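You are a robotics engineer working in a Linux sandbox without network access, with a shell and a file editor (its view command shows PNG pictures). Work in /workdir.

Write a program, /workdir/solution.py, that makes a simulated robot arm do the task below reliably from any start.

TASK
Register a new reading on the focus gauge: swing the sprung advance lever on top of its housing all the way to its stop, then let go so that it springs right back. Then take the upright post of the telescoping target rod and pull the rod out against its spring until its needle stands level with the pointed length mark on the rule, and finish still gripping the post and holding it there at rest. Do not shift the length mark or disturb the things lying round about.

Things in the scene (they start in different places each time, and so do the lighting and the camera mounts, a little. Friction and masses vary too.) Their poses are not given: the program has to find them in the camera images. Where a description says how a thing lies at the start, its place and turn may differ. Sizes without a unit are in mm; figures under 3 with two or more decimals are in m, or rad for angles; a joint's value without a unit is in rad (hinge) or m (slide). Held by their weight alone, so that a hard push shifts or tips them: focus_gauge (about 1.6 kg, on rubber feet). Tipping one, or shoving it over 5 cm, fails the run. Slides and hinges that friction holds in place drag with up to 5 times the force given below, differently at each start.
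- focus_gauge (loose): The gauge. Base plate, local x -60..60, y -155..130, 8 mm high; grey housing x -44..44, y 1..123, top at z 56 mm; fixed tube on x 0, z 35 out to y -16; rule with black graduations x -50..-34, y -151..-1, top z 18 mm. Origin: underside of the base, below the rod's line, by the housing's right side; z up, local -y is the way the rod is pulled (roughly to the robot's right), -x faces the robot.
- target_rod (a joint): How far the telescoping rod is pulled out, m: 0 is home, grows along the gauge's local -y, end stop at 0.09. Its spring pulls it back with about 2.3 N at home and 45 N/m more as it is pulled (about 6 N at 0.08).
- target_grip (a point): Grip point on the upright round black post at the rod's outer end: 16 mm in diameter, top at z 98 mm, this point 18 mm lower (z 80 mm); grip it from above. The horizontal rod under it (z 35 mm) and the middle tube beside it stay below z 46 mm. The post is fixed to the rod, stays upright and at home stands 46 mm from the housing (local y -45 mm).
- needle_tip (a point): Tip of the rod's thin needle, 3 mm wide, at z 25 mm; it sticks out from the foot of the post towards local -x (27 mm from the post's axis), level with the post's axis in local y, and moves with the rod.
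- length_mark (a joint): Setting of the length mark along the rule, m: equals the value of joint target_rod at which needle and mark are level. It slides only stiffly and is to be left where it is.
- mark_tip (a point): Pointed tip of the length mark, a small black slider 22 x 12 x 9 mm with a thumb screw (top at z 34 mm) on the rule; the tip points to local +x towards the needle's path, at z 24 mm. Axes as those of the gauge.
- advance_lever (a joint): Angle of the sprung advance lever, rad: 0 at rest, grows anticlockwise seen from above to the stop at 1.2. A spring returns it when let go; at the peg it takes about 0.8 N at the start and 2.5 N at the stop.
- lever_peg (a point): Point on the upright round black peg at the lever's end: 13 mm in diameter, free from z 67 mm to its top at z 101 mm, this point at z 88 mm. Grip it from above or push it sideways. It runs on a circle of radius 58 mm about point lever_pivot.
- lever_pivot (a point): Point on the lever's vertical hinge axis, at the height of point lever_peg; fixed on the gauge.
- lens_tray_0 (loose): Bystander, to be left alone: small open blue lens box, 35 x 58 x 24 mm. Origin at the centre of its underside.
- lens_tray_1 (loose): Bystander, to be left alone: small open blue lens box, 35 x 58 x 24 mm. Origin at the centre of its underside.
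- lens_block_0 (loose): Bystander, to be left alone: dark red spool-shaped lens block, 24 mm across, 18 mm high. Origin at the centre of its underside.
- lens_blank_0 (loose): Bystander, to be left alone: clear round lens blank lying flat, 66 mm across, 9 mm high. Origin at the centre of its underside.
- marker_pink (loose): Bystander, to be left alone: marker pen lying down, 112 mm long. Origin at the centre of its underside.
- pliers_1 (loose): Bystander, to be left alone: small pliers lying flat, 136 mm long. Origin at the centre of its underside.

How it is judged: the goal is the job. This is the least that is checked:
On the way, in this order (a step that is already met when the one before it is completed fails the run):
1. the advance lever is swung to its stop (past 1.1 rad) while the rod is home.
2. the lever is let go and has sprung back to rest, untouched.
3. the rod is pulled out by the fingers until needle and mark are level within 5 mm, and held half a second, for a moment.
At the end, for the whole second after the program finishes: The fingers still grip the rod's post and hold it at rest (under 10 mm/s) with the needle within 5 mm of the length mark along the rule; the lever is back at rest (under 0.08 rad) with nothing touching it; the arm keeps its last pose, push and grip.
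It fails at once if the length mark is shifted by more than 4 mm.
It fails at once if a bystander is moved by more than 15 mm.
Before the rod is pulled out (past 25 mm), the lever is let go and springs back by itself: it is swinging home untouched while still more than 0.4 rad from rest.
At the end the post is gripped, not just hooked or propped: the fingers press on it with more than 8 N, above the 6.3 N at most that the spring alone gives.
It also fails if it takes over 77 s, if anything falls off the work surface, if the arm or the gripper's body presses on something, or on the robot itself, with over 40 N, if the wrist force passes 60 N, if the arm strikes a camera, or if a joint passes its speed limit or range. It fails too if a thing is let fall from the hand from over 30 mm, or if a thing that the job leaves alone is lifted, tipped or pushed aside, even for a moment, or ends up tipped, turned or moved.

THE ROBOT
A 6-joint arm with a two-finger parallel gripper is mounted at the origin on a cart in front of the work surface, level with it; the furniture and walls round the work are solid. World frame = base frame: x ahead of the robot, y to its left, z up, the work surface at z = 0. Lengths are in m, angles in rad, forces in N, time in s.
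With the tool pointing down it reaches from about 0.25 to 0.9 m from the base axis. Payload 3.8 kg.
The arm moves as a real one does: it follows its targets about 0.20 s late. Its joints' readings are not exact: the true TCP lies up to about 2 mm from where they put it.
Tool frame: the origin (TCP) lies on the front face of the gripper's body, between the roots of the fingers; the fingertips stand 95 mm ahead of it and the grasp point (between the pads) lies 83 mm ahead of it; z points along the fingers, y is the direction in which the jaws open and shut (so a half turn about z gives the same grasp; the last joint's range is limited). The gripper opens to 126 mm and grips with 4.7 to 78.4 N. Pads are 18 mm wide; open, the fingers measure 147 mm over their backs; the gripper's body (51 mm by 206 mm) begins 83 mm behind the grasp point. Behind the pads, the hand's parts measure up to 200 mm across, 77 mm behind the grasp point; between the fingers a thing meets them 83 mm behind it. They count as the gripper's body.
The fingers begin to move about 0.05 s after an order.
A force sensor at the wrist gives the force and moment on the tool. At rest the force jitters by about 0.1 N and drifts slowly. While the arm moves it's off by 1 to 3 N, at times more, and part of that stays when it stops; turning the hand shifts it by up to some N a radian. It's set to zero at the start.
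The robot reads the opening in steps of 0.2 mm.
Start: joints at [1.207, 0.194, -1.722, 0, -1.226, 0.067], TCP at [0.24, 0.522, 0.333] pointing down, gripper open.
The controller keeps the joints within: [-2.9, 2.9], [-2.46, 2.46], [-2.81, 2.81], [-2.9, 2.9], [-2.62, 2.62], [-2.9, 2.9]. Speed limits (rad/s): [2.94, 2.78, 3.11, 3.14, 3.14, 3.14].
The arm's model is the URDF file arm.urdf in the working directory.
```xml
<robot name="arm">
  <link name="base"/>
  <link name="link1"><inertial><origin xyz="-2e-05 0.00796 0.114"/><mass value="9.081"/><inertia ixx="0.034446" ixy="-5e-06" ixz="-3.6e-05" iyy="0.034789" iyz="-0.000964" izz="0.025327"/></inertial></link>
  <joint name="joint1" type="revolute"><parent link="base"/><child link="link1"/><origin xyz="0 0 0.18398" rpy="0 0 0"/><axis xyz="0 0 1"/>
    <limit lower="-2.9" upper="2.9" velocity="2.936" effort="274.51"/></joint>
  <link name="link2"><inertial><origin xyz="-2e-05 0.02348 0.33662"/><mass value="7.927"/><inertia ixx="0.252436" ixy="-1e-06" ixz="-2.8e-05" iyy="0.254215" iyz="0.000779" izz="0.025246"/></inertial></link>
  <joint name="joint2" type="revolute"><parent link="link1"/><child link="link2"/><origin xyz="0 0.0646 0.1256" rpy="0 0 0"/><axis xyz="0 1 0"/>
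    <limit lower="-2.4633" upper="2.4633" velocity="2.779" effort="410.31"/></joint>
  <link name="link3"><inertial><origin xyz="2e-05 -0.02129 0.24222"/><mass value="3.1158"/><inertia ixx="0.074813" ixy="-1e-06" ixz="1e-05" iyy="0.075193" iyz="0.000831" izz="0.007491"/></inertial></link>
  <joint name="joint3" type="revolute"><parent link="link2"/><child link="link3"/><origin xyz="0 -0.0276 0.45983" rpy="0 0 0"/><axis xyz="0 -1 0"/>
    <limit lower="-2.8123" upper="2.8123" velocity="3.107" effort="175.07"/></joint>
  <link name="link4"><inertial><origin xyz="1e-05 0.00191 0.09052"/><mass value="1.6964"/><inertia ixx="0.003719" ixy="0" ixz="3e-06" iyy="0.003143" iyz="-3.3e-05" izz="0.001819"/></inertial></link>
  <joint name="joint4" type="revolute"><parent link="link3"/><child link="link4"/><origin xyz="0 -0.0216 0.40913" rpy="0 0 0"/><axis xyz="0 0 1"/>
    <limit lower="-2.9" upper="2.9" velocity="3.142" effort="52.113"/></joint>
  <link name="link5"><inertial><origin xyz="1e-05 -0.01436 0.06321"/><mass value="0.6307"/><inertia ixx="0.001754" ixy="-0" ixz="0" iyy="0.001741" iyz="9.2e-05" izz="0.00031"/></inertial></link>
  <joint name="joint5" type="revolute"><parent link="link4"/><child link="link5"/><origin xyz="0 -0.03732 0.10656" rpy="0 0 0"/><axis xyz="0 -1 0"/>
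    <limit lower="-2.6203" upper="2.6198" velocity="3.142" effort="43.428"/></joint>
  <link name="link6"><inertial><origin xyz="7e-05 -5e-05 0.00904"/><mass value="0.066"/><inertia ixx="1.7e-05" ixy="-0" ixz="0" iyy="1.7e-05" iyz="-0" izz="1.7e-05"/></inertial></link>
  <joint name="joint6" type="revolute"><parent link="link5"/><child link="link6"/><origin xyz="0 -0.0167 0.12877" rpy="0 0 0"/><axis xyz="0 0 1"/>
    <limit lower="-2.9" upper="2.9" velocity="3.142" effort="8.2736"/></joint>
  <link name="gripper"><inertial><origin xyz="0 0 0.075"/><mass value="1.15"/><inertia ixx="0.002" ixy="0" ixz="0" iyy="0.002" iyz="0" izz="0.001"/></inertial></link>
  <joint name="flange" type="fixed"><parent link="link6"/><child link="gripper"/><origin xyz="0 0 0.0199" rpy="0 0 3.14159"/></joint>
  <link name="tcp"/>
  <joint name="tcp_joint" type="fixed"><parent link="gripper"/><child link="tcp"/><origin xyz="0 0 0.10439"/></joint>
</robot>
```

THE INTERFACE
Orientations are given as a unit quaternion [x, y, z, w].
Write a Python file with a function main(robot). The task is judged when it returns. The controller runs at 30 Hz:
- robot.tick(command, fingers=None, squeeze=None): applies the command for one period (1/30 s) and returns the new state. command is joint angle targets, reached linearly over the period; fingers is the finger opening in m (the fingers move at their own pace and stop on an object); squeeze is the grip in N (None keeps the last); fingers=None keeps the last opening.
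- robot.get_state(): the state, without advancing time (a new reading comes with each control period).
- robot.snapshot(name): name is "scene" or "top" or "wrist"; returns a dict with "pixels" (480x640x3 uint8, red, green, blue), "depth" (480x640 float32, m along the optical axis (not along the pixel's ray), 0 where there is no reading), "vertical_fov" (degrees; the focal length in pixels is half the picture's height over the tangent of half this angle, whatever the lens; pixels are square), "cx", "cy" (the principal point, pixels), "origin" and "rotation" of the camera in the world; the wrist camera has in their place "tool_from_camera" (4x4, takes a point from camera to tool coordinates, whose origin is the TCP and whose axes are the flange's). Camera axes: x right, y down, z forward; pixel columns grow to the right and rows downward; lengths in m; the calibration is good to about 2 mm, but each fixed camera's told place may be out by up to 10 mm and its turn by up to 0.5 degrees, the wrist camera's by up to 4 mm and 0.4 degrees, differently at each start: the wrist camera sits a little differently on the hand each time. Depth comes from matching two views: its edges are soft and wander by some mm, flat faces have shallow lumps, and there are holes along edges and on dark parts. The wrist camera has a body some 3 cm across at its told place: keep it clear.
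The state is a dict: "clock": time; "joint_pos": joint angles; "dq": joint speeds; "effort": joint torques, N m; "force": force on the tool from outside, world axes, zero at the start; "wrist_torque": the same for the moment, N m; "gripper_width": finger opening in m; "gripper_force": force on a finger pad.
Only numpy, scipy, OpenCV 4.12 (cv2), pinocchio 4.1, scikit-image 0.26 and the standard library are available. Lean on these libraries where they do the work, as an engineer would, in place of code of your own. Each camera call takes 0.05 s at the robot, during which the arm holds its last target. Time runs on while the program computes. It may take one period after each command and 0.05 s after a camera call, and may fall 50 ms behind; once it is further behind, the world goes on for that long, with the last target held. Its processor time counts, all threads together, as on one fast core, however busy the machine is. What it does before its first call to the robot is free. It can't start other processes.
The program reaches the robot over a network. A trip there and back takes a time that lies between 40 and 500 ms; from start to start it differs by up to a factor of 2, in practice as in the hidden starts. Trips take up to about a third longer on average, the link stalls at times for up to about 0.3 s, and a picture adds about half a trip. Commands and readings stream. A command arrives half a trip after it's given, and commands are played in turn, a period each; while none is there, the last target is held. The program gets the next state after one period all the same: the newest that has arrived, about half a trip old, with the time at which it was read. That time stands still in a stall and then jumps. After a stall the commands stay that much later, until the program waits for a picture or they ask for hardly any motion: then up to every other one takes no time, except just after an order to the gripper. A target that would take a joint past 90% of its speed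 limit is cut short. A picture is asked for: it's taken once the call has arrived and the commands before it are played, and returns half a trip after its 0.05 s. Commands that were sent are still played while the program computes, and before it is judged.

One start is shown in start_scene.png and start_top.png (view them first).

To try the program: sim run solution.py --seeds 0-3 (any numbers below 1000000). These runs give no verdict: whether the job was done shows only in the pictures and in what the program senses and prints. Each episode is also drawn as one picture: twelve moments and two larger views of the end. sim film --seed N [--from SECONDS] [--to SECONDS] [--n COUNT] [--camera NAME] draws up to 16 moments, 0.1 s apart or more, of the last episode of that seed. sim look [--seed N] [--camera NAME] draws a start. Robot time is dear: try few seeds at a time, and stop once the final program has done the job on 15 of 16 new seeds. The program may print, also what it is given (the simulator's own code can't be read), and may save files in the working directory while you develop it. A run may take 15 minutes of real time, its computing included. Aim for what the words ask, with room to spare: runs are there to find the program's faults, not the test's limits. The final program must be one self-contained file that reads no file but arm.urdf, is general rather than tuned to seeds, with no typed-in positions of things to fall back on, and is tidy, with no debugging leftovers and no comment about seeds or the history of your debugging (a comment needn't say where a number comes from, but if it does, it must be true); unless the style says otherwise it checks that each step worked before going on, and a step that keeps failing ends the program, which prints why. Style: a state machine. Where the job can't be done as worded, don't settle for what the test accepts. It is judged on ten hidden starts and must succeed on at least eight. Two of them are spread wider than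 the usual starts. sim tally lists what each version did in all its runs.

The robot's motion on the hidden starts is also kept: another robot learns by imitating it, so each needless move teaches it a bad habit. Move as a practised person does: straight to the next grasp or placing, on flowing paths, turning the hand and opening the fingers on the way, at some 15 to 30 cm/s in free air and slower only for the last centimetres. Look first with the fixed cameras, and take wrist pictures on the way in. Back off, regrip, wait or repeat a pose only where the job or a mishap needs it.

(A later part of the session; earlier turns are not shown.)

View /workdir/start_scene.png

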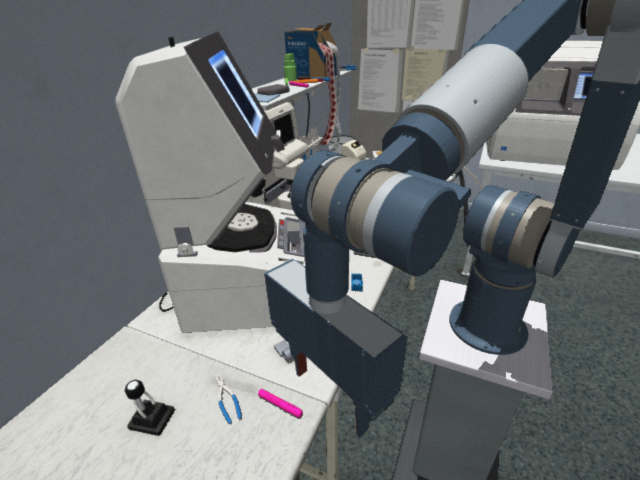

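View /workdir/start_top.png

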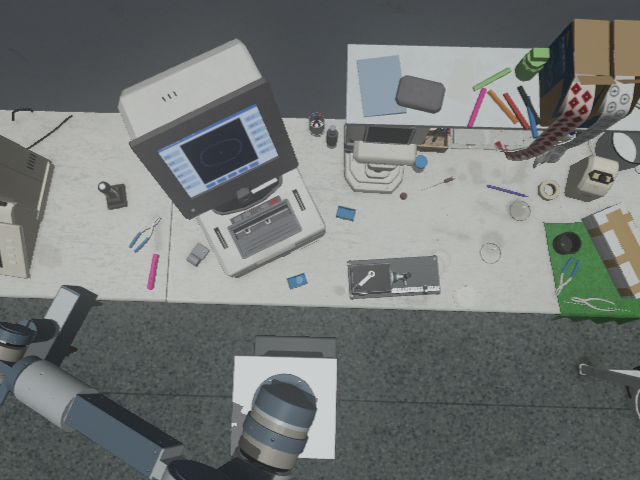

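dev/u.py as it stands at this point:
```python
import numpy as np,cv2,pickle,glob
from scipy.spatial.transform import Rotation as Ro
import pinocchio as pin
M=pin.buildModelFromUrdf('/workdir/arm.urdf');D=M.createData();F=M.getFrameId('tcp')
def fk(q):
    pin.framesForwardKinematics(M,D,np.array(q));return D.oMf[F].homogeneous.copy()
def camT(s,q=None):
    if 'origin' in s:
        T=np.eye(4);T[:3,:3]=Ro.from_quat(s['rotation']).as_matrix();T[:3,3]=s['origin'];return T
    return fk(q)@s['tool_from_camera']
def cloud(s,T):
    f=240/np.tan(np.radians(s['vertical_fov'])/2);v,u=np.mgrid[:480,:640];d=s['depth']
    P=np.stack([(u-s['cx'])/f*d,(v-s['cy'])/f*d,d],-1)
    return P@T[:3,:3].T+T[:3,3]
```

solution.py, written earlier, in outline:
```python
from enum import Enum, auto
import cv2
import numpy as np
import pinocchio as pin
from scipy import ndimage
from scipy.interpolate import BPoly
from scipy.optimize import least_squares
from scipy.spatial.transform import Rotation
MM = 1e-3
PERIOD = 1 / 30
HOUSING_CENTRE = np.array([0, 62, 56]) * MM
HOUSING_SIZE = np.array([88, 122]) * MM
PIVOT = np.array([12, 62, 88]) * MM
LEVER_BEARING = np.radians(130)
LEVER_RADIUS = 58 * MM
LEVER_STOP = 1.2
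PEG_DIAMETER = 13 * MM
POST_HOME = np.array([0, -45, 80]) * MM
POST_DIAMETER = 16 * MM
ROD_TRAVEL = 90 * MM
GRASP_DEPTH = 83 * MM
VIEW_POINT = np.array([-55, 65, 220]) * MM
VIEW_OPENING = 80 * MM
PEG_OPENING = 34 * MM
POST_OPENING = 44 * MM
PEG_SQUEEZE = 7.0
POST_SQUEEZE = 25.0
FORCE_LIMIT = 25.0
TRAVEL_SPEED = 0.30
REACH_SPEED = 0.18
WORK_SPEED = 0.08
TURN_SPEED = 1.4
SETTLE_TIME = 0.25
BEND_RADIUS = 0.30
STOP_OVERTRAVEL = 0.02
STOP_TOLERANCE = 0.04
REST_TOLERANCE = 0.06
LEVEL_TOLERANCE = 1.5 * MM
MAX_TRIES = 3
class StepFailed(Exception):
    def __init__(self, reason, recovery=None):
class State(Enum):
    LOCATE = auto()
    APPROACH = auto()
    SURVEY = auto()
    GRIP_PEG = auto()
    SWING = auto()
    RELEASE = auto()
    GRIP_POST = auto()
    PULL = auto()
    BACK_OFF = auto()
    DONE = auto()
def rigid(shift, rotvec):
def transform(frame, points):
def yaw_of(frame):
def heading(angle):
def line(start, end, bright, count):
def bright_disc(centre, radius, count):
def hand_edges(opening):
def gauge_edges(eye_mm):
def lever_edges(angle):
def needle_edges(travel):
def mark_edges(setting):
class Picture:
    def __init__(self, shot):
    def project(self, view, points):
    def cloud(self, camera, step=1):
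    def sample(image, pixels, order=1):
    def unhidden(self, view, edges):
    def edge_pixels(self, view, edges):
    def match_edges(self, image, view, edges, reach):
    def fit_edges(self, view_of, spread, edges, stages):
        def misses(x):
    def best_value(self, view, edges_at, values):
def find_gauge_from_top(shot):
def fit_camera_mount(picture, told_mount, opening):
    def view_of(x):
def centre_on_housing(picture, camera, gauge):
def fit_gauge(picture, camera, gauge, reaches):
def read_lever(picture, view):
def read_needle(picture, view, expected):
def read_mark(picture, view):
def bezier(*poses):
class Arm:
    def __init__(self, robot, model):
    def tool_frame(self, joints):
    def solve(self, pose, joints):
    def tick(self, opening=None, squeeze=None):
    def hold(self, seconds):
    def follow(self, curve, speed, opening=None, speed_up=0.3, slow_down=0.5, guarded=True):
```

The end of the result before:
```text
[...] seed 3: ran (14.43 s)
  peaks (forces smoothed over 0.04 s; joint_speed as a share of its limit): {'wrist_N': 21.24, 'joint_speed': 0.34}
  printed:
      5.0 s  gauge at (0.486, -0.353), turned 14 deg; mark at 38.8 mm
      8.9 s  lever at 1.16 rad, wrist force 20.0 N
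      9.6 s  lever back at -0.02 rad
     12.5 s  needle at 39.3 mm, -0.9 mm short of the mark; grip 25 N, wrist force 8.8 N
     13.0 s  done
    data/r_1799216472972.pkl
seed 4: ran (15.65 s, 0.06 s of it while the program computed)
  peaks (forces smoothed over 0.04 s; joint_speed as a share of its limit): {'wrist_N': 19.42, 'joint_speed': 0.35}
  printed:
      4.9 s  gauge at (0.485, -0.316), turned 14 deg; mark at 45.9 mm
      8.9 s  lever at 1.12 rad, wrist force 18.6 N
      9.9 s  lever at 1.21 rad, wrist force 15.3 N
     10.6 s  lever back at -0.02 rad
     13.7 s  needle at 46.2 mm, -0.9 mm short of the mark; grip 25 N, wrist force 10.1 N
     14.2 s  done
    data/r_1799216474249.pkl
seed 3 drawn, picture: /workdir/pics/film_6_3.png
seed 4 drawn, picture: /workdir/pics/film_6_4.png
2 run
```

```bash
cd /workdir/dev; cat > s.py <<'E'
import sys;sys.path.insert(0,'..')
from u import *
import solution as S
rows=[]
for f in sys.argv[2:]:
    d=pickle.load(open(f,'rb'));G=d['gauge'];L=d['log'];I=[];G=None
    for n,w,s,i in d['shots']:
        if n=='top':G=S.find_gauge_from_top(w);continue
        p=S.Picture(w);cam=fk(s['joint_pos'])@d['mount']
        if not I:G=S.centre_on_housing(p,cam,G)
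        G=S.fit_gauge(p,cam,G,(12,8,4,2) if not I else (8,4,2));v=np.linalg.inv(cam)@G
        if not I:G0=G;i0=i
        a=S.read_lever(p,v);mk=S.read_mark(p,v);nd=S.read_needle(p,v,mk if mk and len(I)>2 else 0)
        print('shot',i,round(s['clock'],2),((np.linalg.inv(G0)@G)[:3,3]*1000).round(1),round(S.yaw_of(G)-S.yaw_of(G0),4),a,mk,nd,(G0[:3,:3].T@s['force']).round(1))
        im=((w['pixels'][...,::-1]/255)**.7*255).astype('u1').copy()
        for E in [S.gauge_edges(np.linalg.inv(v)[:3,3]*1000)]+([S.lever_edges(a)] if a is not None else [])+([S.mark_edges(mk)] if mk else [])+([S.needle_edges(nd)] if nd is not None else []):
            for q in p.project(v,E[p.unhidden(v,E),:3]/1000):cv2.circle(im,tuple(int(x) for x in q.round()),1,(0,0,255),-1)
        I.append(im)
    rows.append(np.hstack(I[:3]+I[-1:]))
    if int(sys.argv[1]):
      for i in range(i0+35,len(L),int(sys.argv[1])):
        q,fg,s=L[i];T=np.linalg.inv(G0)@fk(s['joint_pos']);C=np.linalg.inv(G0)@fk(q);P=S.transform(T,np.array([0,0,.083]));Pc=S.transform(C,np.array([0,0,.083]))
        r=P-S.PIVOT;an=np.arctan2(r[1],r[0])%(2*np.pi);F=G0[:3,:3].T@s['force'];rc=Pc-S.PIVOT
        print(i,'%.2f'%s['clock'],(P*1000).round(1),'ang %.3f cmd %.3f r %.1f'%(an-S.LEVER_BEARING,np.arctan2(rc[1],rc[0])%(2*np.pi)-S.LEVER_BEARING,np.hypot(*r[:2])*1000),'F',F.round(1),'rad %.1f tan %.1f'%(F@S.heading(an),F@S.heading(an+np.pi/2)),'w %.1f g %.1f'%(s['gripper_width']*1000,s['gripper_force']))
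cv2.imwrite('/tmp/c.png',np.vstack(rows))
E
python3 s.py 4 ../data/r_*
```

View /tmp/c.png

```text
shot 138 4.96 [-0.  0.  0.] 0.0 1.6653345369377348e-16 0.03878707000455214 0.00025 [-0.6 -0.  -0.3]
shot 248 8.83 [0.9 0.6 0.4] 0.0032 1.1600000000000013 0.039480622629287254 0.00025 [-14.7  -2.   14.2]
shot 265 9.61 [0.2 0.4 0.2] -0.0024 -0.01999999999999985 0.03935725250956888 0.00025 [-0.5 -0.4 -0.2]
shot 346 12.51 [0.4 0.5 0.3] -0.005 None 0.03841625383008407 0.03916625383008407 [-1.   3.9  7.8]
173 6.16 [-25.6 106.4 112.2] ang 0.004 cmd 0.000 r 58.2 F [-0.8 -1.1 -0.6] rad -0.3 tan 1.3 w 33.9 g 0.0
177 6.29 [-25.5 106.8  98.7] ang -0.001 cmd 0.000 r 58.5 F [-0.7  0.5 -0.7] rad 0.8 tan 0.2 w 33.9 g 0.0
181 6.42 [-25.3 106.7  91.7] ang -0.002 cmd 0.000 r 58.2 F [-0.2 -0.3 -0.9] rad -0.1 tan 0.4 w 33.9 g 0.0
185 6.56 [-25.1 106.4  89.4] ang -0.003 cmd 0.000 r 57.9 F [-0.4 -0.1 -0.2] rad 0.2 tan 0.4 w 33.9 g 0.0
189 6.69 [-24.9 106.3  88.8] ang -0.004 cmd 0.000 r 57.6 F [-0.4  0.2 -0.2] rad 0.4 tan 0.2 w 18.5 g 0.0
193 6.83 [-25.4 106.7  88.4] ang -0.001 cmd 0.008 r 58.3 F [-3.3  4.2  9.6] rad 5.4 tan -0.1 w 12.7 g 7.0
197 6.96 [-25.4 106.7  88.4] ang -0.002 cmd 0.084 r 58.3 F [-3.2  4.4  9.8] rad 5.5 tan -0.4 w 12.7 g 7.0
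201 7.09 [-25.4 106.7  88.4] ang -0.002 cmd 0.213 r 58.3 F [-3.2  3.3  9.7] rad 4.5 tan 0.3 w 12.7 g 7.0
205 7.22 [-26.3 105.9  88.4] ang 0.019 cmd 0.344 r 58.3 F [-4.   5.6 10.2] rad 6.8 tan -0.7 w 12.7 g 7.0
209 7.32 [-28.9 103.4  88.4] ang 0.081 cmd 0.475 r 58.2 F [-7.7  7.2 12.1] rad 10.5 tan 0.4 w 12.7 g 7.0
213 7.49 [-34.9  96.7  87.7] ang 0.237 cmd 0.606 r 58.4 F [ 3.5 -1.4 14.6] rad -3.7 tan -1.0 w 12.7 g 7.0
217 7.62 [-37.9  92.1  87.4] ang 0.330 cmd 0.737 r 58.2 F [ 0.9  1.2 14.4] rad -0.2 tan -1.5 w 12.7 g 7.0
221 7.76 [-40.6  86.5  86.8] ang 0.436 cmd 0.868 r 58.1 F [-3.7  2.7 14.7] rad 4.5 tan -0.9 w 12.7 g 7.0
225 7.89 [-43.   79.8  86.2] ang 0.560 cmd 0.999 r 57.8 F [-7.7  3.  16.6] rad 8.2 tan -0.5 w 12.7 g 7.0
229 8.03 [-44.7  72.7  86. ] ang 0.687 cmd 1.118 r 57.7 F [-9.7  3.3 15. ] rad 10.1 tan -1.5 w 12.7 g 7.0
233 8.16 [-45.4  65.4  85.9] ang 0.813 cmd 1.193 r 57.5 F [-11.9   1.9  15. ] rad 12.0 tan -1.1 w 12.7 g 7.0
237 8.29 [-45.1  58.3  85.7] ang 0.937 cmd 1.219 r 57.3 F [-14.7   1.4  16.6] rad 14.6 tan -2.3 w 12.7 g 7.0
241 8.43 [-44.   52.2  85.7] ang 1.047 cmd 1.220 r 56.8 F [-14.8  -2.1  15.1] rad 15.0 tan -0.5 w 13.4 g 7.0
245 8.56 [-43.   48.5  85.7] ang 1.114 cmd 1.220 r 56.6 F [-13.8  -2.   14.2] rad 13.9 tan -1.4 w 13.8 g 7.0
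249 8.90 [-42.5  46.7  85.8] ang 1.146 cmd 1.220 r 56.6 F [-14.5  -2.1  13.7] rad 14.5 tan -1.9 w 13.6 g 7.0
253 9.03 [-42.5  46.7  85.8] ang 1.147 cmd 1.220 r 56.6 F [-14.4  -1.8  13.5] rad 14.4 tan -2.1 w 13.6 g 7.0
257 9.17 [-42.3  46.7  85.5] ang 1.148 cmd 1.220 r 56.4 F [-0.2 -0.1 -0.1] rad 0.2 tan 0.0 w 29.2 g 0.0
261 9.30 [-41.2  44.7  86.5] ang 1.186 cmd 1.220 r 55.9 F [-0.5 -0.4  0.3] rad 0.6 tan 0.3 w 33.7 g 0.0
265 9.64 [-42.4  42.3  87.8] ang 1.220 cmd 1.220 r 57.9 F [-0.4 -0.  -0.3] rad 0.4 tan -0.1 w 33.9 g 0.0
269 9.78 [-42.5  42.2  87.9] ang 1.221 cmd 1.284 r 58.0 F [-0.3 -0.3 -0.1] rad 0.4 tan 0.2 w 34.3 g 0.0
273 9.91 [-42.3  42.   88. ] ang 1.225 cmd 1.552 r 57.9 F [-0.3 -0.2  0.2] rad 0.3 tan 0.1 w 43.3 g 0.0
277 10.04 [-39.4  39.1  88.7] ang 1.292 cmd 1.942 r 56.3 F [-0.5  1.2 -0.9] rad -0.0 tan -1.3 w 43.9 g 0.0
281 10.18 [-30.9  30.3  90.4] ang 1.509 cmd 2.211 r 53.4 F [-1.4  0.3 -0.3] rad 1.0 tan -1.1 w 43.9 g 0.0
285 10.31 [-18.6  17.5  91.8] ang 1.842 cmd 2.298 r 54.0 F [-2.2 -1.   0.3] rad 2.0 tan -1.2 w 43.9 g 0.0
289 10.44 [-6.2  1.9 91.2] ang 2.149 cmd 2.322 r 62.8 F [-1.6 -0.4 -1.4] rad 0.8 tan -1.4 w 43.9 g 0.0
293 10.57 [ -0.9 -16.8  88. ] ang 2.281 cmd 2.330 r 79.8 F [-0.  -0.3 -0.8] rad 0.3 tan 0.0 w 43.9 g 0.0
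297 10.71 [ -0.2 -31.8  83.8] ang 2.314 cmd 2.331 r 94.6 F [ 0.7 -0.8 -0.9] rad 0.7 tan 0.8 w 43.9 g 0.0
301 10.84 [ -0.6 -40.1  81. ] ang 2.321 cmd 2.331 r 102.9 F [-0.3 -0.2 -1. ] rad 0.2 tan -0.3 w 43.9 g 0.0
305 10.97 [ -0.5 -43.1  80.3] ang 2.325 cmd 2.331 r 105.8 F [-0.1 -0.5 -0.4] rad 0.5 tan -0.1 w 43.7 g 0.0
309 11.11 [ -0.2 -44.   80.5] ang 2.329 cmd 2.331 r 106.7 F [-0.4 -0.3 -0.2] rad 0.3 tan -0.3 w 21.4 g 0.0
313 11.24 [ -0.  -44.2  80.4] ang 2.331 cmd 2.332 r 106.9 F [-0.5  1.4  3. ] rad -1.3 tan -0.6 w 15.4 g 25.0
317 11.38 [ -0.  -44.2  80.4] ang 2.331 cmd 2.338 r 106.9 F [-1.2  2.2  3.7] rad -2.0 tan -1.5 w 15.4 g 25.0
321 11.51 [ -0.  -45.5  80.4] ang 2.332 cmd 2.346 r 108.1 F [-1.2  2.7  4. ] rad -2.6 tan -1.5 w 15.4 g 25.0
325 11.64 [ -0.  -50.9  80.4] ang 2.337 cmd 2.353 r 113.5 F [-1.1  2.2  4.6] rad -2.1 tan -1.3 w 15.4 g 25.0
329 11.78 [  0.  -60.2  80.4] ang 2.346 cmd 2.358 r 122.8 F [-2.4  2.7  6.1] rad -2.4 tan -2.7 w 15.4 g 25.0
333 11.91 [  0.  -70.1  80.4] ang 2.353 cmd 2.360 r 132.6 F [-1.1  2.8  7.5] rad -2.6 tan -1.3 w 15.4 g 25.0
337 12.04 [  0.  -77.9  80.4] ang 2.358 cmd 2.360 r 140.4 F [-1.6  3.4  7.9] rad -3.2 tan -1.9 w 15.4 g 25.0
341 12.18 [ -0.  -82.2  80.4] ang 2.360 cmd 2.360 r 144.7 F [-1.   3.6  8.8] rad -3.5 tan -1.3 w 15.4 g 25.0
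345 12.31 [ -0.  -83.7  80.4] ang 2.361 cmd 2.360 r 146.2 F [-0.7  3.8  8.3] rad -3.7 tan -1.1 w 15.4 g 25.0
349 12.64 [ -0.  -84.1  80.4] ang 2.361 cmd 2.360 r 146.6 F [-0.6  3.6  7.7] rad -3.5 tan -0.9 w 15.4 g 25.0
353 12.78 [  0.  -84.1  80.4] ang 2.362 cmd 2.360 r 146.6 F [-0.6  3.7  7.7] rad -3.6 tan -0.9 w 15.4 g 25.0
357 12.91 [ -0.  -84.2  80.4] ang 2.362 cmd 2.360 r 146.7 F [-0.7  3.9  7.7] rad -3.8 tan -1.0 w 15.4 g 25.0
shot 134 4.92 [-0.  0. -0.] 0.0 -0.009999999999999842 0.04593988929557592 0.00025 [1.3 0.5 0.1]
shot 244 8.89 [1.2 0.8 0.2] 0.0034 1.1200000000000012 0.046032732014674234 0.00025 [-12.5  -0.9  13.7]
shot 267 9.91 [1.1 0.9 0.2] 0.0023 1.2100000000000013 0.04638369242916522 0.00025 [-9.   4.9 11.3]
shot 282 10.63 [0.7 0.6 0.1] -0.0005 -0.01999999999999985 0.04626224871564086 None [ 0.2  0.6 -0.1]
shot 367 13.71 [1.  0.7 0.2] -0.0026 None 0.045332565231624086 0.04633256523162409 [1.2 5.2 8.5]
169 6.17 [-25.5 106.3 110.9] ang 0.004 cmd 0.000 r 58.1 F [ 1.3  0.7 -1.3] rad -0.4 tan -1.4 w 33.9 g 0.0
173 6.31 [-25.6 106.7  97.9] ang 0.001 cmd 0.000 r 58.4 F [ 0.4 -0.2 -0.8] rad -0.4 tan -0.1 w 33.9 g 0.0
177 6.44 [-25.4 106.6  91.4] ang 0.000 cmd 0.000 r 58.2 F [ 0.8  0.2 -0.6] rad -0.4 tan -0.7 w 33.9 g 0.0
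181 6.58 [-25.1 106.3  89.3] ang -0.002 cmd 0.000 r 57.8 F [ 1.   0.5 -0.2] rad -0.3 tan -1.1 w 33.9 g 0.0
185 6.71 [-24.9 106.2  88.8] ang -0.002 cmd 0.000 r 57.6 F [0.7 0.1 0.3] rad -0.4 tan -0.6 w 16.7 g 0.0
189 6.83 [-25.3 106.5  88.5] ang -0.000 cmd 0.008 r 58.1 F [-0.6  3.1  7.7] rad 2.7 tan -1.5 w 12.7 g 7.0
193 6.97 [-25.3 106.5  88.5] ang -0.001 cmd 0.084 r 58.1 F [-0.6  3.   7.8] rad 2.7 tan -1.5 w 12.7 g 7.0
197 7.10 [-25.4 106.5  88.5] ang -0.000 cmd 0.213 r 58.1 F [-1.2  2.3  7.6] rad 2.6 tan -0.6 w 12.7 g 7.0
201 7.24 [-25.8 106.2  88.5] ang 0.009 cmd 0.344 r 58.1 F [-1.9  3.5  7.6] rad 3.9 tan -0.8 w 12.7 g 7.0
205 7.38 [-29.2 102.7  88.3] ang 0.093 cmd 0.475 r 57.9 F [-4.7  5.7 12.5] rad 7.4 tan -0.7 w 12.7 g 7.0
209 7.51 [-33.9  97.3  88.3] ang 0.217 cmd 0.606 r 57.9 F [-2.7  4.  12.4] rad 4.6 tan -1.5 w 12.7 g 7.0
213 7.64 [-38.1  91.3  87.5] ang 0.343 cmd 0.737 r 58.0 F [ 5.5  1.2 14.4] rad -4.1 tan -3.8 w 12.7 g 7.0
217 7.78 [-41.1  84.6  87.1] ang 0.471 cmd 0.868 r 57.7 F [ 0.6  1.  14.3] rad -0.2 tan -1.2 w 12.7 g 7.0
221 7.91 [-43.4  77.5  86.5] ang 0.600 cmd 0.999 r 57.5 F [-3.5  5.1 14.2] rad 4.7 tan -3.9 w 12.7 g 7.0
225 8.04 [-44.7  70.2  86. ] ang 0.729 cmd 1.118 r 57.3 F [-5.3  3.4 13.5] rad 5.7 tan -2.7 w 12.7 g 7.0
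229 8.18 [-45.1  62.9  86. ] ang 0.857 cmd 1.193 r 57.1 F [-8.7  1.4 13.2] rad 8.7 tan -1.3 w 12.7 g 7.0
233 8.31 [-44.6  56.1  85.8] ang 0.977 cmd 1.219 r 56.9 F [-9.6  1.8 15.5] rad 9.4 tan -2.8 w 12.7 g 7.0
237 8.44 [-43.7  50.9  85.6] ang 1.069 cmd 1.220 r 56.8 F [-12.7   0.7  14.6] rad 12.3 tan -3.2 w 12.7 g 7.0
241 8.57 [-43.   48.1  85.6] ang 1.119 cmd 1.220 r 56.7 F [-13.1  -0.5  13.8] rad 12.8 tan -2.7 w 12.7 g 7.0
245 8.96 [-42.7  46.9  85.7] ang 1.141 cmd 1.222 r 56.7 F [-12.2  -1.1  13.7] rad 12.0 tan -2.2 w 12.7 g 7.0
249 9.09 [-42.7  46.9  85.7] ang 1.143 cmd 1.260 r 56.7 F [-12.2  -1.1  13.6] rad 12.1 tan -2.2 w 12.7 g 7.0
253 9.22 [-42.6  46.7  85.7] ang 1.146 cmd 1.307 r 56.7 F [-11.8  -1.5  13.7] rad 11.7 tan -1.8 w 12.7 g 7.0
257 9.36 [-42.2  45.3  85.7] ang 1.172 cmd 1.319 r 56.7 F [-11.8  -1.3  13.5] rad 11.6 tan -2.2 w 12.7 g 7.0
261 9.49 [-41.4  43.1  85.7] ang 1.213 cmd 1.319 r 56.7 F [-11.    1.1  12.4] rad 10.0 tan -4.7 w 12.7 g 7.0
265 9.62 [-41.3  42.5  85.3] ang 1.224 cmd 1.319 r 56.7 F [-8.5  4.5 11.8] rad 6.5 tan -7.1 w 12.7 g 7.0
269 10.01 [-41.1  42.3  85.2] ang 1.228 cmd 1.319 r 56.7 F [-9.   4.9 11.6] rad 6.7 tan -7.7 w 12.7 g 7.0
273 10.13 [-40.9  42.1  85.2] ang 1.233 cmd 1.319 r 56.5 F [-0.   0.3 -0. ] rad -0.1 tan -0.3 w 17.6 g 0.0
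277 10.28 [-39.8  40.   86.2] ang 1.275 cmd 1.319 r 56.3 F [ 0.4  0.7 -0.2] rad -0.6 tan -0.5 w 33.0 g 0.0
281 10.40 [-39.5  37.6  87.3] ang 1.315 cmd 1.319 r 57.0 F [ 0.4  1.  -0. ] rad -0.8 tan -0.8 w 33.9 g 0.0
285 10.77 [-40.8  36.7  87.9] ang 1.320 cmd 1.347 r 58.5 F [0.4 0.5 0.1] rad -0.6 tan -0.3 w 33.9 g 0.0
289 10.90 [-40.8  36.7  88. ] ang 1.320 cmd 1.516 r 58.5 F [0.1 0.8 0. ] rad -0.5 tan -0.7 w 41.3 g 0.0
293 11.04 [-39.6  35.6  88.3] ang 1.346 cmd 1.829 r 58.0 F [-0.   1.5  0.3] rad -0.7 tan -1.4 w 43.9 g 0.0
297 11.18 [-34.1  30.4  89.5] ang 1.473 cmd 2.137 r 55.8 F [0.2 0.3 0.3] rad -0.3 tan -0.2 w 43.9 g 0.0
301 11.31 [-23.7  21.6  91.1] ang 1.719 cmd 2.283 r 53.9 F [-0.1  0.9 -0.2] rad -0.6 tan -0.6 w 43.9 g 0.0
305 11.44 [-11.3   9.9  91.8] ang 2.023 cmd 2.321 r 57.0 F [1.1 2.2 0.1] rad -2.5 tan 0.1 w 43.9 g 0.0
309 11.57 [-2.3 -6.7 90. ] ang 2.238 cmd 2.333 r 70.2 F [ 1.   0.5 -1.1] rad -0.7 tan 0.9 w 43.9 g 0.0
313 11.71 [  0.2 -24.3  86. ] ang 2.308 cmd 2.337 r 87.1 F [ 1.5  1.  -0.1] rad -1.2 tan 1.3 w 43.9 g 0.0
317 11.83 [  0.1 -35.8  82.2] ang 2.322 cmd 2.337 r 98.5 F [-0.  -0.  -0.1] rad 0.1 tan -0.0 w 43.9 g 0.0
321 11.97 [ -0.1 -41.8  80.4] ang 2.328 cmd 2.337 r 104.5 F [ 1.5  0.1 -0. ] rad -0.3 tan 1.5 w 43.9 g 0.0
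325 12.10 [  0.2 -43.4  80.3] ang 2.332 cmd 2.337 r 106.0 F [ 0.7  0.3 -0. ] rad -0.4 tan 0.6 w 40.4 g 0.0
329 12.24 [  0.7 -44.   80.5] ang 2.337 cmd 2.337 r 106.6 F [ 1.5  0.5 -1.7] rad -0.7 tan 1.4 w 15.4 g 25.0
333 12.38 [  0.7 -44.   80.4] ang 2.337 cmd 2.338 r 106.6 F [0.4 2.  2.8] rad -2.1 tan 0.2 w 15.4 g 25.0
337 12.51 [  0.7 -44.   80.3] ang 2.337 cmd 2.345 r 106.6 F [-0.4  2.7  5. ] rad -2.7 tan -0.6 w 15.4 g 25.0
341 12.64 [  0.7 -45.7  80.4] ang 2.339 cmd 2.353 r 108.3 F [-0.6  3.4  5.3] rad -3.3 tan -1.0 w 15.4 g 25.0
345 12.78 [  0.7 -51.3  80.4] ang 2.344 cmd 2.360 r 113.9 F [0.6 3.5 5. ] rad -3.6 tan 0.2 w 15.4 g 25.0
349 12.91 [  0.7 -60.7  80.4] ang 2.352 cmd 2.365 r 123.2 F [-0.3  3.4  7. ] rad -3.4 tan -0.6 w 15.4 g 25.0
353 13.04 [  0.7 -70.9  80.3] ang 2.359 cmd 2.368 r 133.4 F [0.4 4.  7.7] rad -4.0 tan 0.1 w 15.4 g 25.0
357 13.18 [  0.8 -80.4  80.4] ang 2.365 cmd 2.369 r 142.8 F [0.8 4.6 7.7] rad -4.7 tan 0.5 w 15.4 g 25.0
361 13.31 [  0.7 -87.   80.3] ang 2.368 cmd 2.369 r 149.4 F [0.3 5.2 9.5] rad -5.2 tan -0.0 w 15.4 g 25.0
365 13.44 [  0.8 -90.   80.3] ang 2.370 cmd 2.369 r 152.5 F [1.2 5.  9.5] rad -5.0 tan 0.8 w 15.4 g 25.0
369 13.82 [  0.8 -91.1  80.3] ang 2.370 cmd 2.369 r 153.5 F [1.1 5.1 8.3] rad -5.1 tan 0.7 w 15.4 g 25.0
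373 13.94 [  0.8 -91.1  80.4] ang 2.370 cmd 2.369 r 153.5 F [1.1 4.9 8.5] rad -5.0 tan 0.8 w 15.4 g 25.0
377 14.08 [  0.7 -91.1  80.4] ang 2.370 cmd 2.369 r 153.5 F [1.2 5.  8.4] rad -5.1 tan 0.9 w 15.4 g 25.0
381 14.22 [  0.8 -91.1  80.4] ang 2.370 cmd 2.369 r 153.6 F [1.  5.1 8.4] rad -5.1 tan 0.6 w 15.4 g 25.0
```

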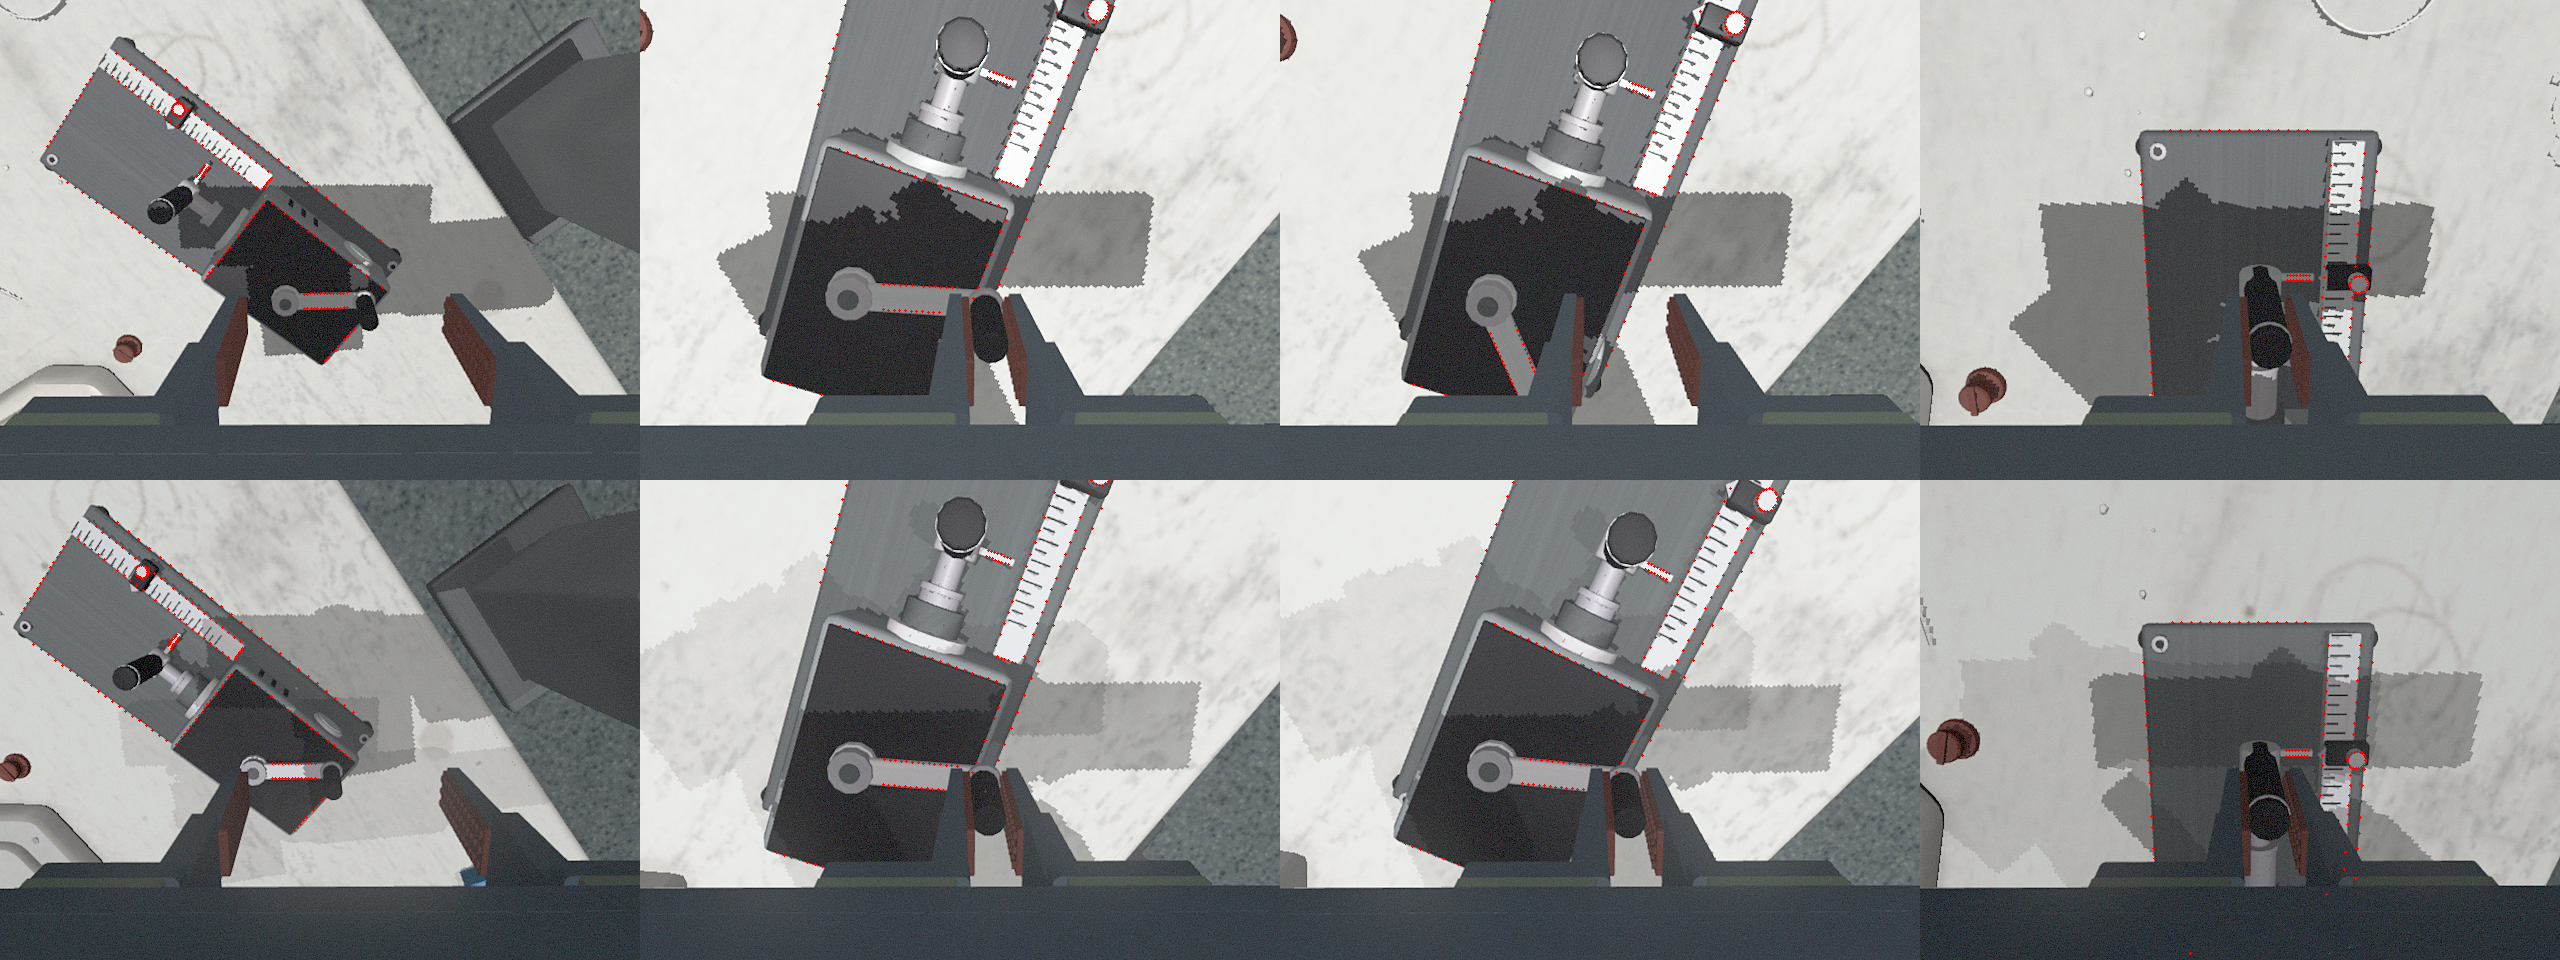

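```bash
cd /workdir/dev; cat > j.py <<'E'
import sys
from u import *
np.set_printoptions(suppress=True,linewidth=200)
d=pickle.load(open(sys.argv[1],'rb'));L=d['log']
for i in range(int(sys.argv[2]),int(sys.argv[3]),int(sys.argv[4])):
    q,f,s=L[i];print(i,(q*1000).round(0),((s['joint_pos']-q)*1000).round(1),(s['effort']-pin.computeGeneralizedGravity(M,D,s['joint_pos'])).round(1),s['force'].round(1),s['wrist_torque'].round(2))
E
python3 j.py ../data/r_1799216472972.pkl 177 275 3;python3 j.py ../data/r_1799216472972.pkl 305 360 4
```

```text
177 [ -452.   242. -2030.    -0.  -869.  1755.] [  0.3 -16.    6.5   0.1 -24.6  -0.5] [15.  18.9 -8.3 -0.4  2.8  0.5] [-0.8  0.3 -0.7] [-0.  0. -0.]
180 [ -452.   242. -2030.    -0.  -869.  1755.] [  0.3  -7.2   3.2   0.1 -11.9  -0.2] [14.1 18.9 -8.7 -0.4  2.8  0.5] [-0.2  0.1 -1.1] [-0.    0.01  0.01]
183 [ -452.   242. -2030.    -0.  -869.  1755.] [ 0.3 -3.   1.6  0.1 -5.2 -0.1] [13.5 21.9 -9.2 -0.4  2.8  0.5] [-0.3 -0.4 -0.3] [-0.    0.01  0.  ]
186 [ -452.   242. -2030.    -0.  -869.  1755.] [ 0.3 -1.6  0.9  0.1 -2.1  0. ] [13.  25.6 -9.8 -0.4  2.8  0.5] [-0.2 -0.1  0.2] [-0. -0. -0.]
189 [ -452.   242. -2030.    -0.  -869.  1755.] [ 0.3 -1.2  0.6  0.1 -0.8  0. ] [ 12.5  27.3 -10.   -0.5   2.8   0.5] [-0.5  0.1 -0.2] [-0.01  0.   -0.01]
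192 [ -452.   242. -2030.    -0.  -869.  1752.] [ 0.5 -1.1 -0.3  0.1 -0.9  2.7] [12.4 29.  -8.2 -0.5  3.1  0.5] [-4.   3.6  9.7] [ 0.79  0.83 -0.01]
195 [ -456.   242. -2030.    -0.  -869.  1715.] [ 4.3 -0.8  0.1  0.1 -1.  39.5] [12.4 29.3 -8.3 -0.5  3.2  0.5] [-4.   3.3  9.6] [ 0.79  0.82 -0.  ]
198 [ -465.   242. -2030.    -0.  -869.  1627.] [ 13.4  -0.6   0.4   0.1  -1.1 128. ] [ 9.  29.  -8.6 -0.5  3.3 -0.5] [-4.   3.3  9.6] [ 0.79  0.8  -0.01]
201 [ -477.   243. -2029.    -0.  -870.  1518.] [ 24.6  -1.4  -0.6   0.1  -0.9 219.7] [-7.5 27.6 -9.3 -0.5  3.3 -0.7] [-3.8  2.4  9.7] [ 0.6   0.9  -0.06]
204 [ -488.   245. -2027.    -0.  -870.  1408.] [ 35.   -3.3  -3.2   0.1  -0.4 278.5] [-25.3  27.5  -9.4  -0.5   3.4  -0.7] [-5.   3.2  9.6] [ 0.75  1.04 -0.05]
207 [ -499.   248. -2023.    -0.  -871.  1299.] [ 39.6  -6.4  -7.2   0.1   0.3 307.9] [-22.7  31.9  -7.4  -0.5   3.3  -0.7] [-8.7  5.  11.7] [ 1.19  1.72 -0.04]
210 [ -509.   252. -2018.    -0.  -872.  1190.] [ 48.  -10.5 -12.5   0.1   1.5 393.8] [-21.8  33.9  -6.4  -0.5   3.2  -0.7] [-9.1  5.2 12.2] [ 1.2   1.8  -0.03]
213 [ -519.   257. -2011.    -0.  -874.  1082.] [ 40.1 -13.9 -18.6   0.    4.3 332.3] [-14.7  34.7   3.7  -0.5   1.9  -0.6] [ 3.8 -0.5 14.6] [-0.01 -0.73  0.01]
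216 [ -529.   263. -2003.     0.  -875.   974.] [ 41.6 -18.1 -25.    0.    6.9 361.6] [-19.6  37.4   3.5  -0.5   1.4  -0.7] [ 1.9  0.4 14.1] [ 0.12 -0.51 -0.01]
219 [ -538.   270. -1994.    -0.  -878.   867.] [ 42.1 -22.3 -31.1   0.1   8.9 380.3] [-20.2  37.9   6.6  -0.5   0.8  -0.7] [-1.8  1.  13.7] [ 0.38  0.21 -0.  ]
222 [ -546.   278. -1984.    -0.  -880.   761.] [ 40.7 -25.8 -36.9   0.   11.2 388.1] [-18.6  37.    8.8  -0.5  -0.   -0.7] [-5.2  0.7 14.4] [ 0.47  0.91 -0.01]
225 [ -553.   286. -1973.    -0.  -883.   655.] [ 38.  -28.7 -42.2  -0.   13.6 389.9] [-16.8  36.1  11.3  -0.5  -0.6  -0.7] [-8.1  1.1 16.6] [ 0.43  1.61 -0.  ]
228 [ -558.   295. -1962.    -0.  -885.   557.] [ 34.5 -30.8 -45.5  -0.   13.9 382.4] [-15.8  36.6  10.7  -0.5  -0.3  -0.7] [-8.7  1.1 13.5] [ 0.33  1.62 -0.02]
231 [ -562.   301. -1953.    -0.  -888.   482.] [ 29.7 -30.4 -45.4  -0.1  13.3 351.5] [-14.6  36.4  11.5  -0.5   0.1  -0.7] [-10.    0.5  16.2] [ 0.09  2.19 -0.01]
234 [ -564.   305. -1947.    -0.  -889.   439.] [ 23.8 -26.6 -40.8  -0.1  11.7 290.2] [-13.   35.7  11.9  -0.5   0.4  -0.7] [-12.7  -1.9  15.5] [-0.19  2.58 -0.01]
237 [ -565.   307. -1945.     0.  -890.   423.] [ 17.7 -19.8 -32.3  -0.2   9.3 207.3] [-11.   33.3  11.6  -0.5   0.6  -0.7] [-14.6  -2.1  16.7] [-0.5   2.94  0.  ]
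240 [ -565.   307. -1945.    -0.  -890.   422.] [ 12.4 -12.5 -22.6  -0.2   7.1 126.1] [-9.4 31.1  9.7 -0.5  0.4 -0.6] [-14.9  -5.2  16.3] [-0.78  2.98 -0.  ]
243 [ -565.   307. -1945.    -0.  -890.   422.] [  9.   -7.  -15.1  -0.2   5.8  67.1] [-9.  29.3  8.6 -0.5  0.2 -0.6] [-13.6  -5.2  14.4] [-0.95  2.93 -0.01]
246 [ -565.   307. -1945.    -0.  -890.   422.] [  7.1  -3.8 -10.7  -0.2   5.   32.7] [-9.2 29.7  8.6 -0.5  0.1 -0.6] [-13.3  -5.2  14.6] [-1.06  2.9  -0.  ]
249 [ -565.   307. -1945.    -0.  -890.   422.] [ 5.9 -1.7 -8.  -0.2  4.4  5.2] [-10.1  32.7  10.1  -0.5  -0.   -0.5] [-13.6  -5.4  13.7] [-1.12  2.87 -0.02]
252 [ -565.   307. -1945.    -0.  -890.   422.] [ 5.9 -1.7 -7.8 -0.2  4.3  4.1] [-10.1  32.7  10.1  -0.5  -0.   -0.5] [-13.3  -5.5  13.7] [-1.13  2.86 -0.02]
255 [ -565.   307. -1945.    -0.  -890.   422.] [ 6.  -1.4 -7.8  0.1  4.7  3.5] [-10.1  28.8  10.2  -0.5  -0.   -0.5] [-0.7 -0.5 -0.1] [-0.05  0.07 -0.  ]
258 [ -565.   307. -1945.    -0.  -890.   422.] [ 6.  -0.6 -6.9  0.1  4.7  2.3] [-19.5  26.9  12.1  -0.5  -1.2  -0.5] [-0.4 -0.1 -0.6] [ 0.02  0.03 -0.01]
261 [ -565.   307. -1945.    -0.  -890.   422.] [ 5.  -0.2 -4.   0.1  4.7  1.5] [-17.7  27.    9.6  -0.5  -2.4  -0.5] [-0.4 -0.5  0.3] [0.   0.   0.01]
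264 [ -565.   307. -1945.    -0.  -890.   422.] [ 2.9 -0.1 -1.8  0.1  4.7  1. ] [-16.   27.6   9.1  -0.5  -3.5  -0.5] [-0.4 -0.5 -0.2] [-0.01  0.    0.  ]
267 [ -564.   309. -1942.    -0.  -891.   431.] [-0.5 -1.7 -3.   0.1  1.9 -8.5] [-16.   27.6  10.1  -0.6  -2.8  -0.5] [-0.3 -0.5 -0.2] [-0.    0.01  0.  ]
270 [ -561.   319. -1927.    -0.  -896.   481.] [ -4.2 -11.6 -18.4   0.1   7.1 -59.3] [-16.   28.2  10.3  -0.6  -2.8  -0.5] [-0.3 -0.5 -0.4] [-0.01  0.01  0.  ]
273 [ -556.   338. -1897.    -0.  -907.   570.] [  -8.8  -30.6  -47.5    0.    17.  -145.3] [-11.4  34.7  14.   -0.6  -2.8   0.6] [-0.2 -0.3  0.2] [-0.01  0.02 -0.  ]
305 [ -612.   487. -1706.    -0.  -948.   724.] [ 1.1 -2.7 -3.5  0.1  0.3  1.9] [-14.6  24.6   9.   -0.7  -2.8  -0.5] [-0.  -0.5 -0.4] [-0.01  0.01 -0.  ]
309 [ -612.   487. -1706.    -0.  -948.   724.] [ 0.6 -1.7 -1.6  0.1  0.1  0.8] [-16.1  28.5   9.9  -0.7  -2.8  -0.5] [-0.3 -0.4 -0.2] [-0.01  0.    0.01]
313 [ -613.   488. -1705.    -0.  -949.   724.] [ 1.2 -2.  -2.3  0.1  0.2  1.4] [-16.6  29.4  10.4  -0.8  -2.3  -0.6] [-0.8  1.2  3. ] [0.32 0.11 0.  ]
317 [ -619.   497. -1692.    -0.  -953.   717.] [  7.6 -10.4 -15.    0.1   4.    7.2] [-18.5  31.2  10.5  -0.8  -2.   -0.5] [-1.7  1.8  3.7] [ 0.39  0.34 -0.02]
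321 [ -630.   512. -1669.    -0.  -961.   707.] [ 16.9 -23.7 -35.2   0.1  11.   16.2] [-20.5  38.9  13.9  -0.8  -2.   -0.6] [-1.8  2.4  4. ] [ 0.45  0.35 -0.02]
325 [ -640.   526. -1646.    -0.  -969.   697.] [ 21.5 -30.9 -46.4   0.1  15.1  20.7] [-21.3  40.3  14.5  -0.9  -1.9  -0.6] [-1.6  1.9  4.6] [ 0.5   0.41 -0.02]
329 [ -647.   537. -1629.    -0.  -975.   689.] [ 19.4 -28.5 -43.    0.1  14.3  19.2] [-18.6  35.6  11.4  -0.9  -1.7  -0.5] [-3.   2.   6.1] [ 0.55  0.56 -0.01]
333 [ -651.   542. -1622.    -0.  -978.   686.] [ 12.7 -19.3 -28.9   0.    9.7  13. ] [-16.8  32.1   8.9  -0.9  -1.6  -0.5] [-1.7  2.4  7.5] [ 0.64  0.53 -0.  ]
337 [ -651.   543. -1621.    -0.  -978.   686.] [  5.5  -8.6 -12.5   0.1   4.2   6.3] [-15.4  29.    6.7  -0.9  -1.6  -0.5] [-2.4  2.9  7.9] [ 0.7   0.5  -0.01]
341 [ -651.   543. -1621.    -0.  -978.   686.] [ 1.3 -2.4 -2.9  0.1  1.   2.2] [-15.5  29.2   6.5  -0.9  -1.6  -0.5] [-1.8  3.2  8.8] [0.75 0.43 0.  ]
345 [ -651.   543. -1621.    -0.  -978.   686.] [-0.1 -0.3  0.5  0.1 -0.2  0.7] [-16.9  31.7   7.8  -0.9  -1.7  -0.5] [-1.6  3.5  8.3] [0.77 0.35 0.01]
349 [ -651.   543. -1621.    -0.  -978.   686.] [-0.5  0.4  1.6  0.1 -0.8 -0.1] [-17.6  32.9   8.8  -0.9  -1.7  -0.5] [-1.4  3.3  7.7] [ 0.79  0.34 -0.  ]
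353 [ -651.   543. -1621.    -0.  -978.   686.] [-0.5  0.5  1.6  0.1 -0.9 -0.1] [-17.6  33.    8.8  -0.9  -1.6  -0.5] [-1.5  3.4  7.7] [ 0.79  0.34 -0.  ]
357 [ -651.   543. -1621.    -0.  -978.   686.] [-0.5  0.5  1.7  0.1 -0.9 -0.1] [-17.6  33.    8.8  -0.9  -1.6  -0.5] [-1.6  3.6  7.7] [ 0.79  0.36 -0.  ]
```

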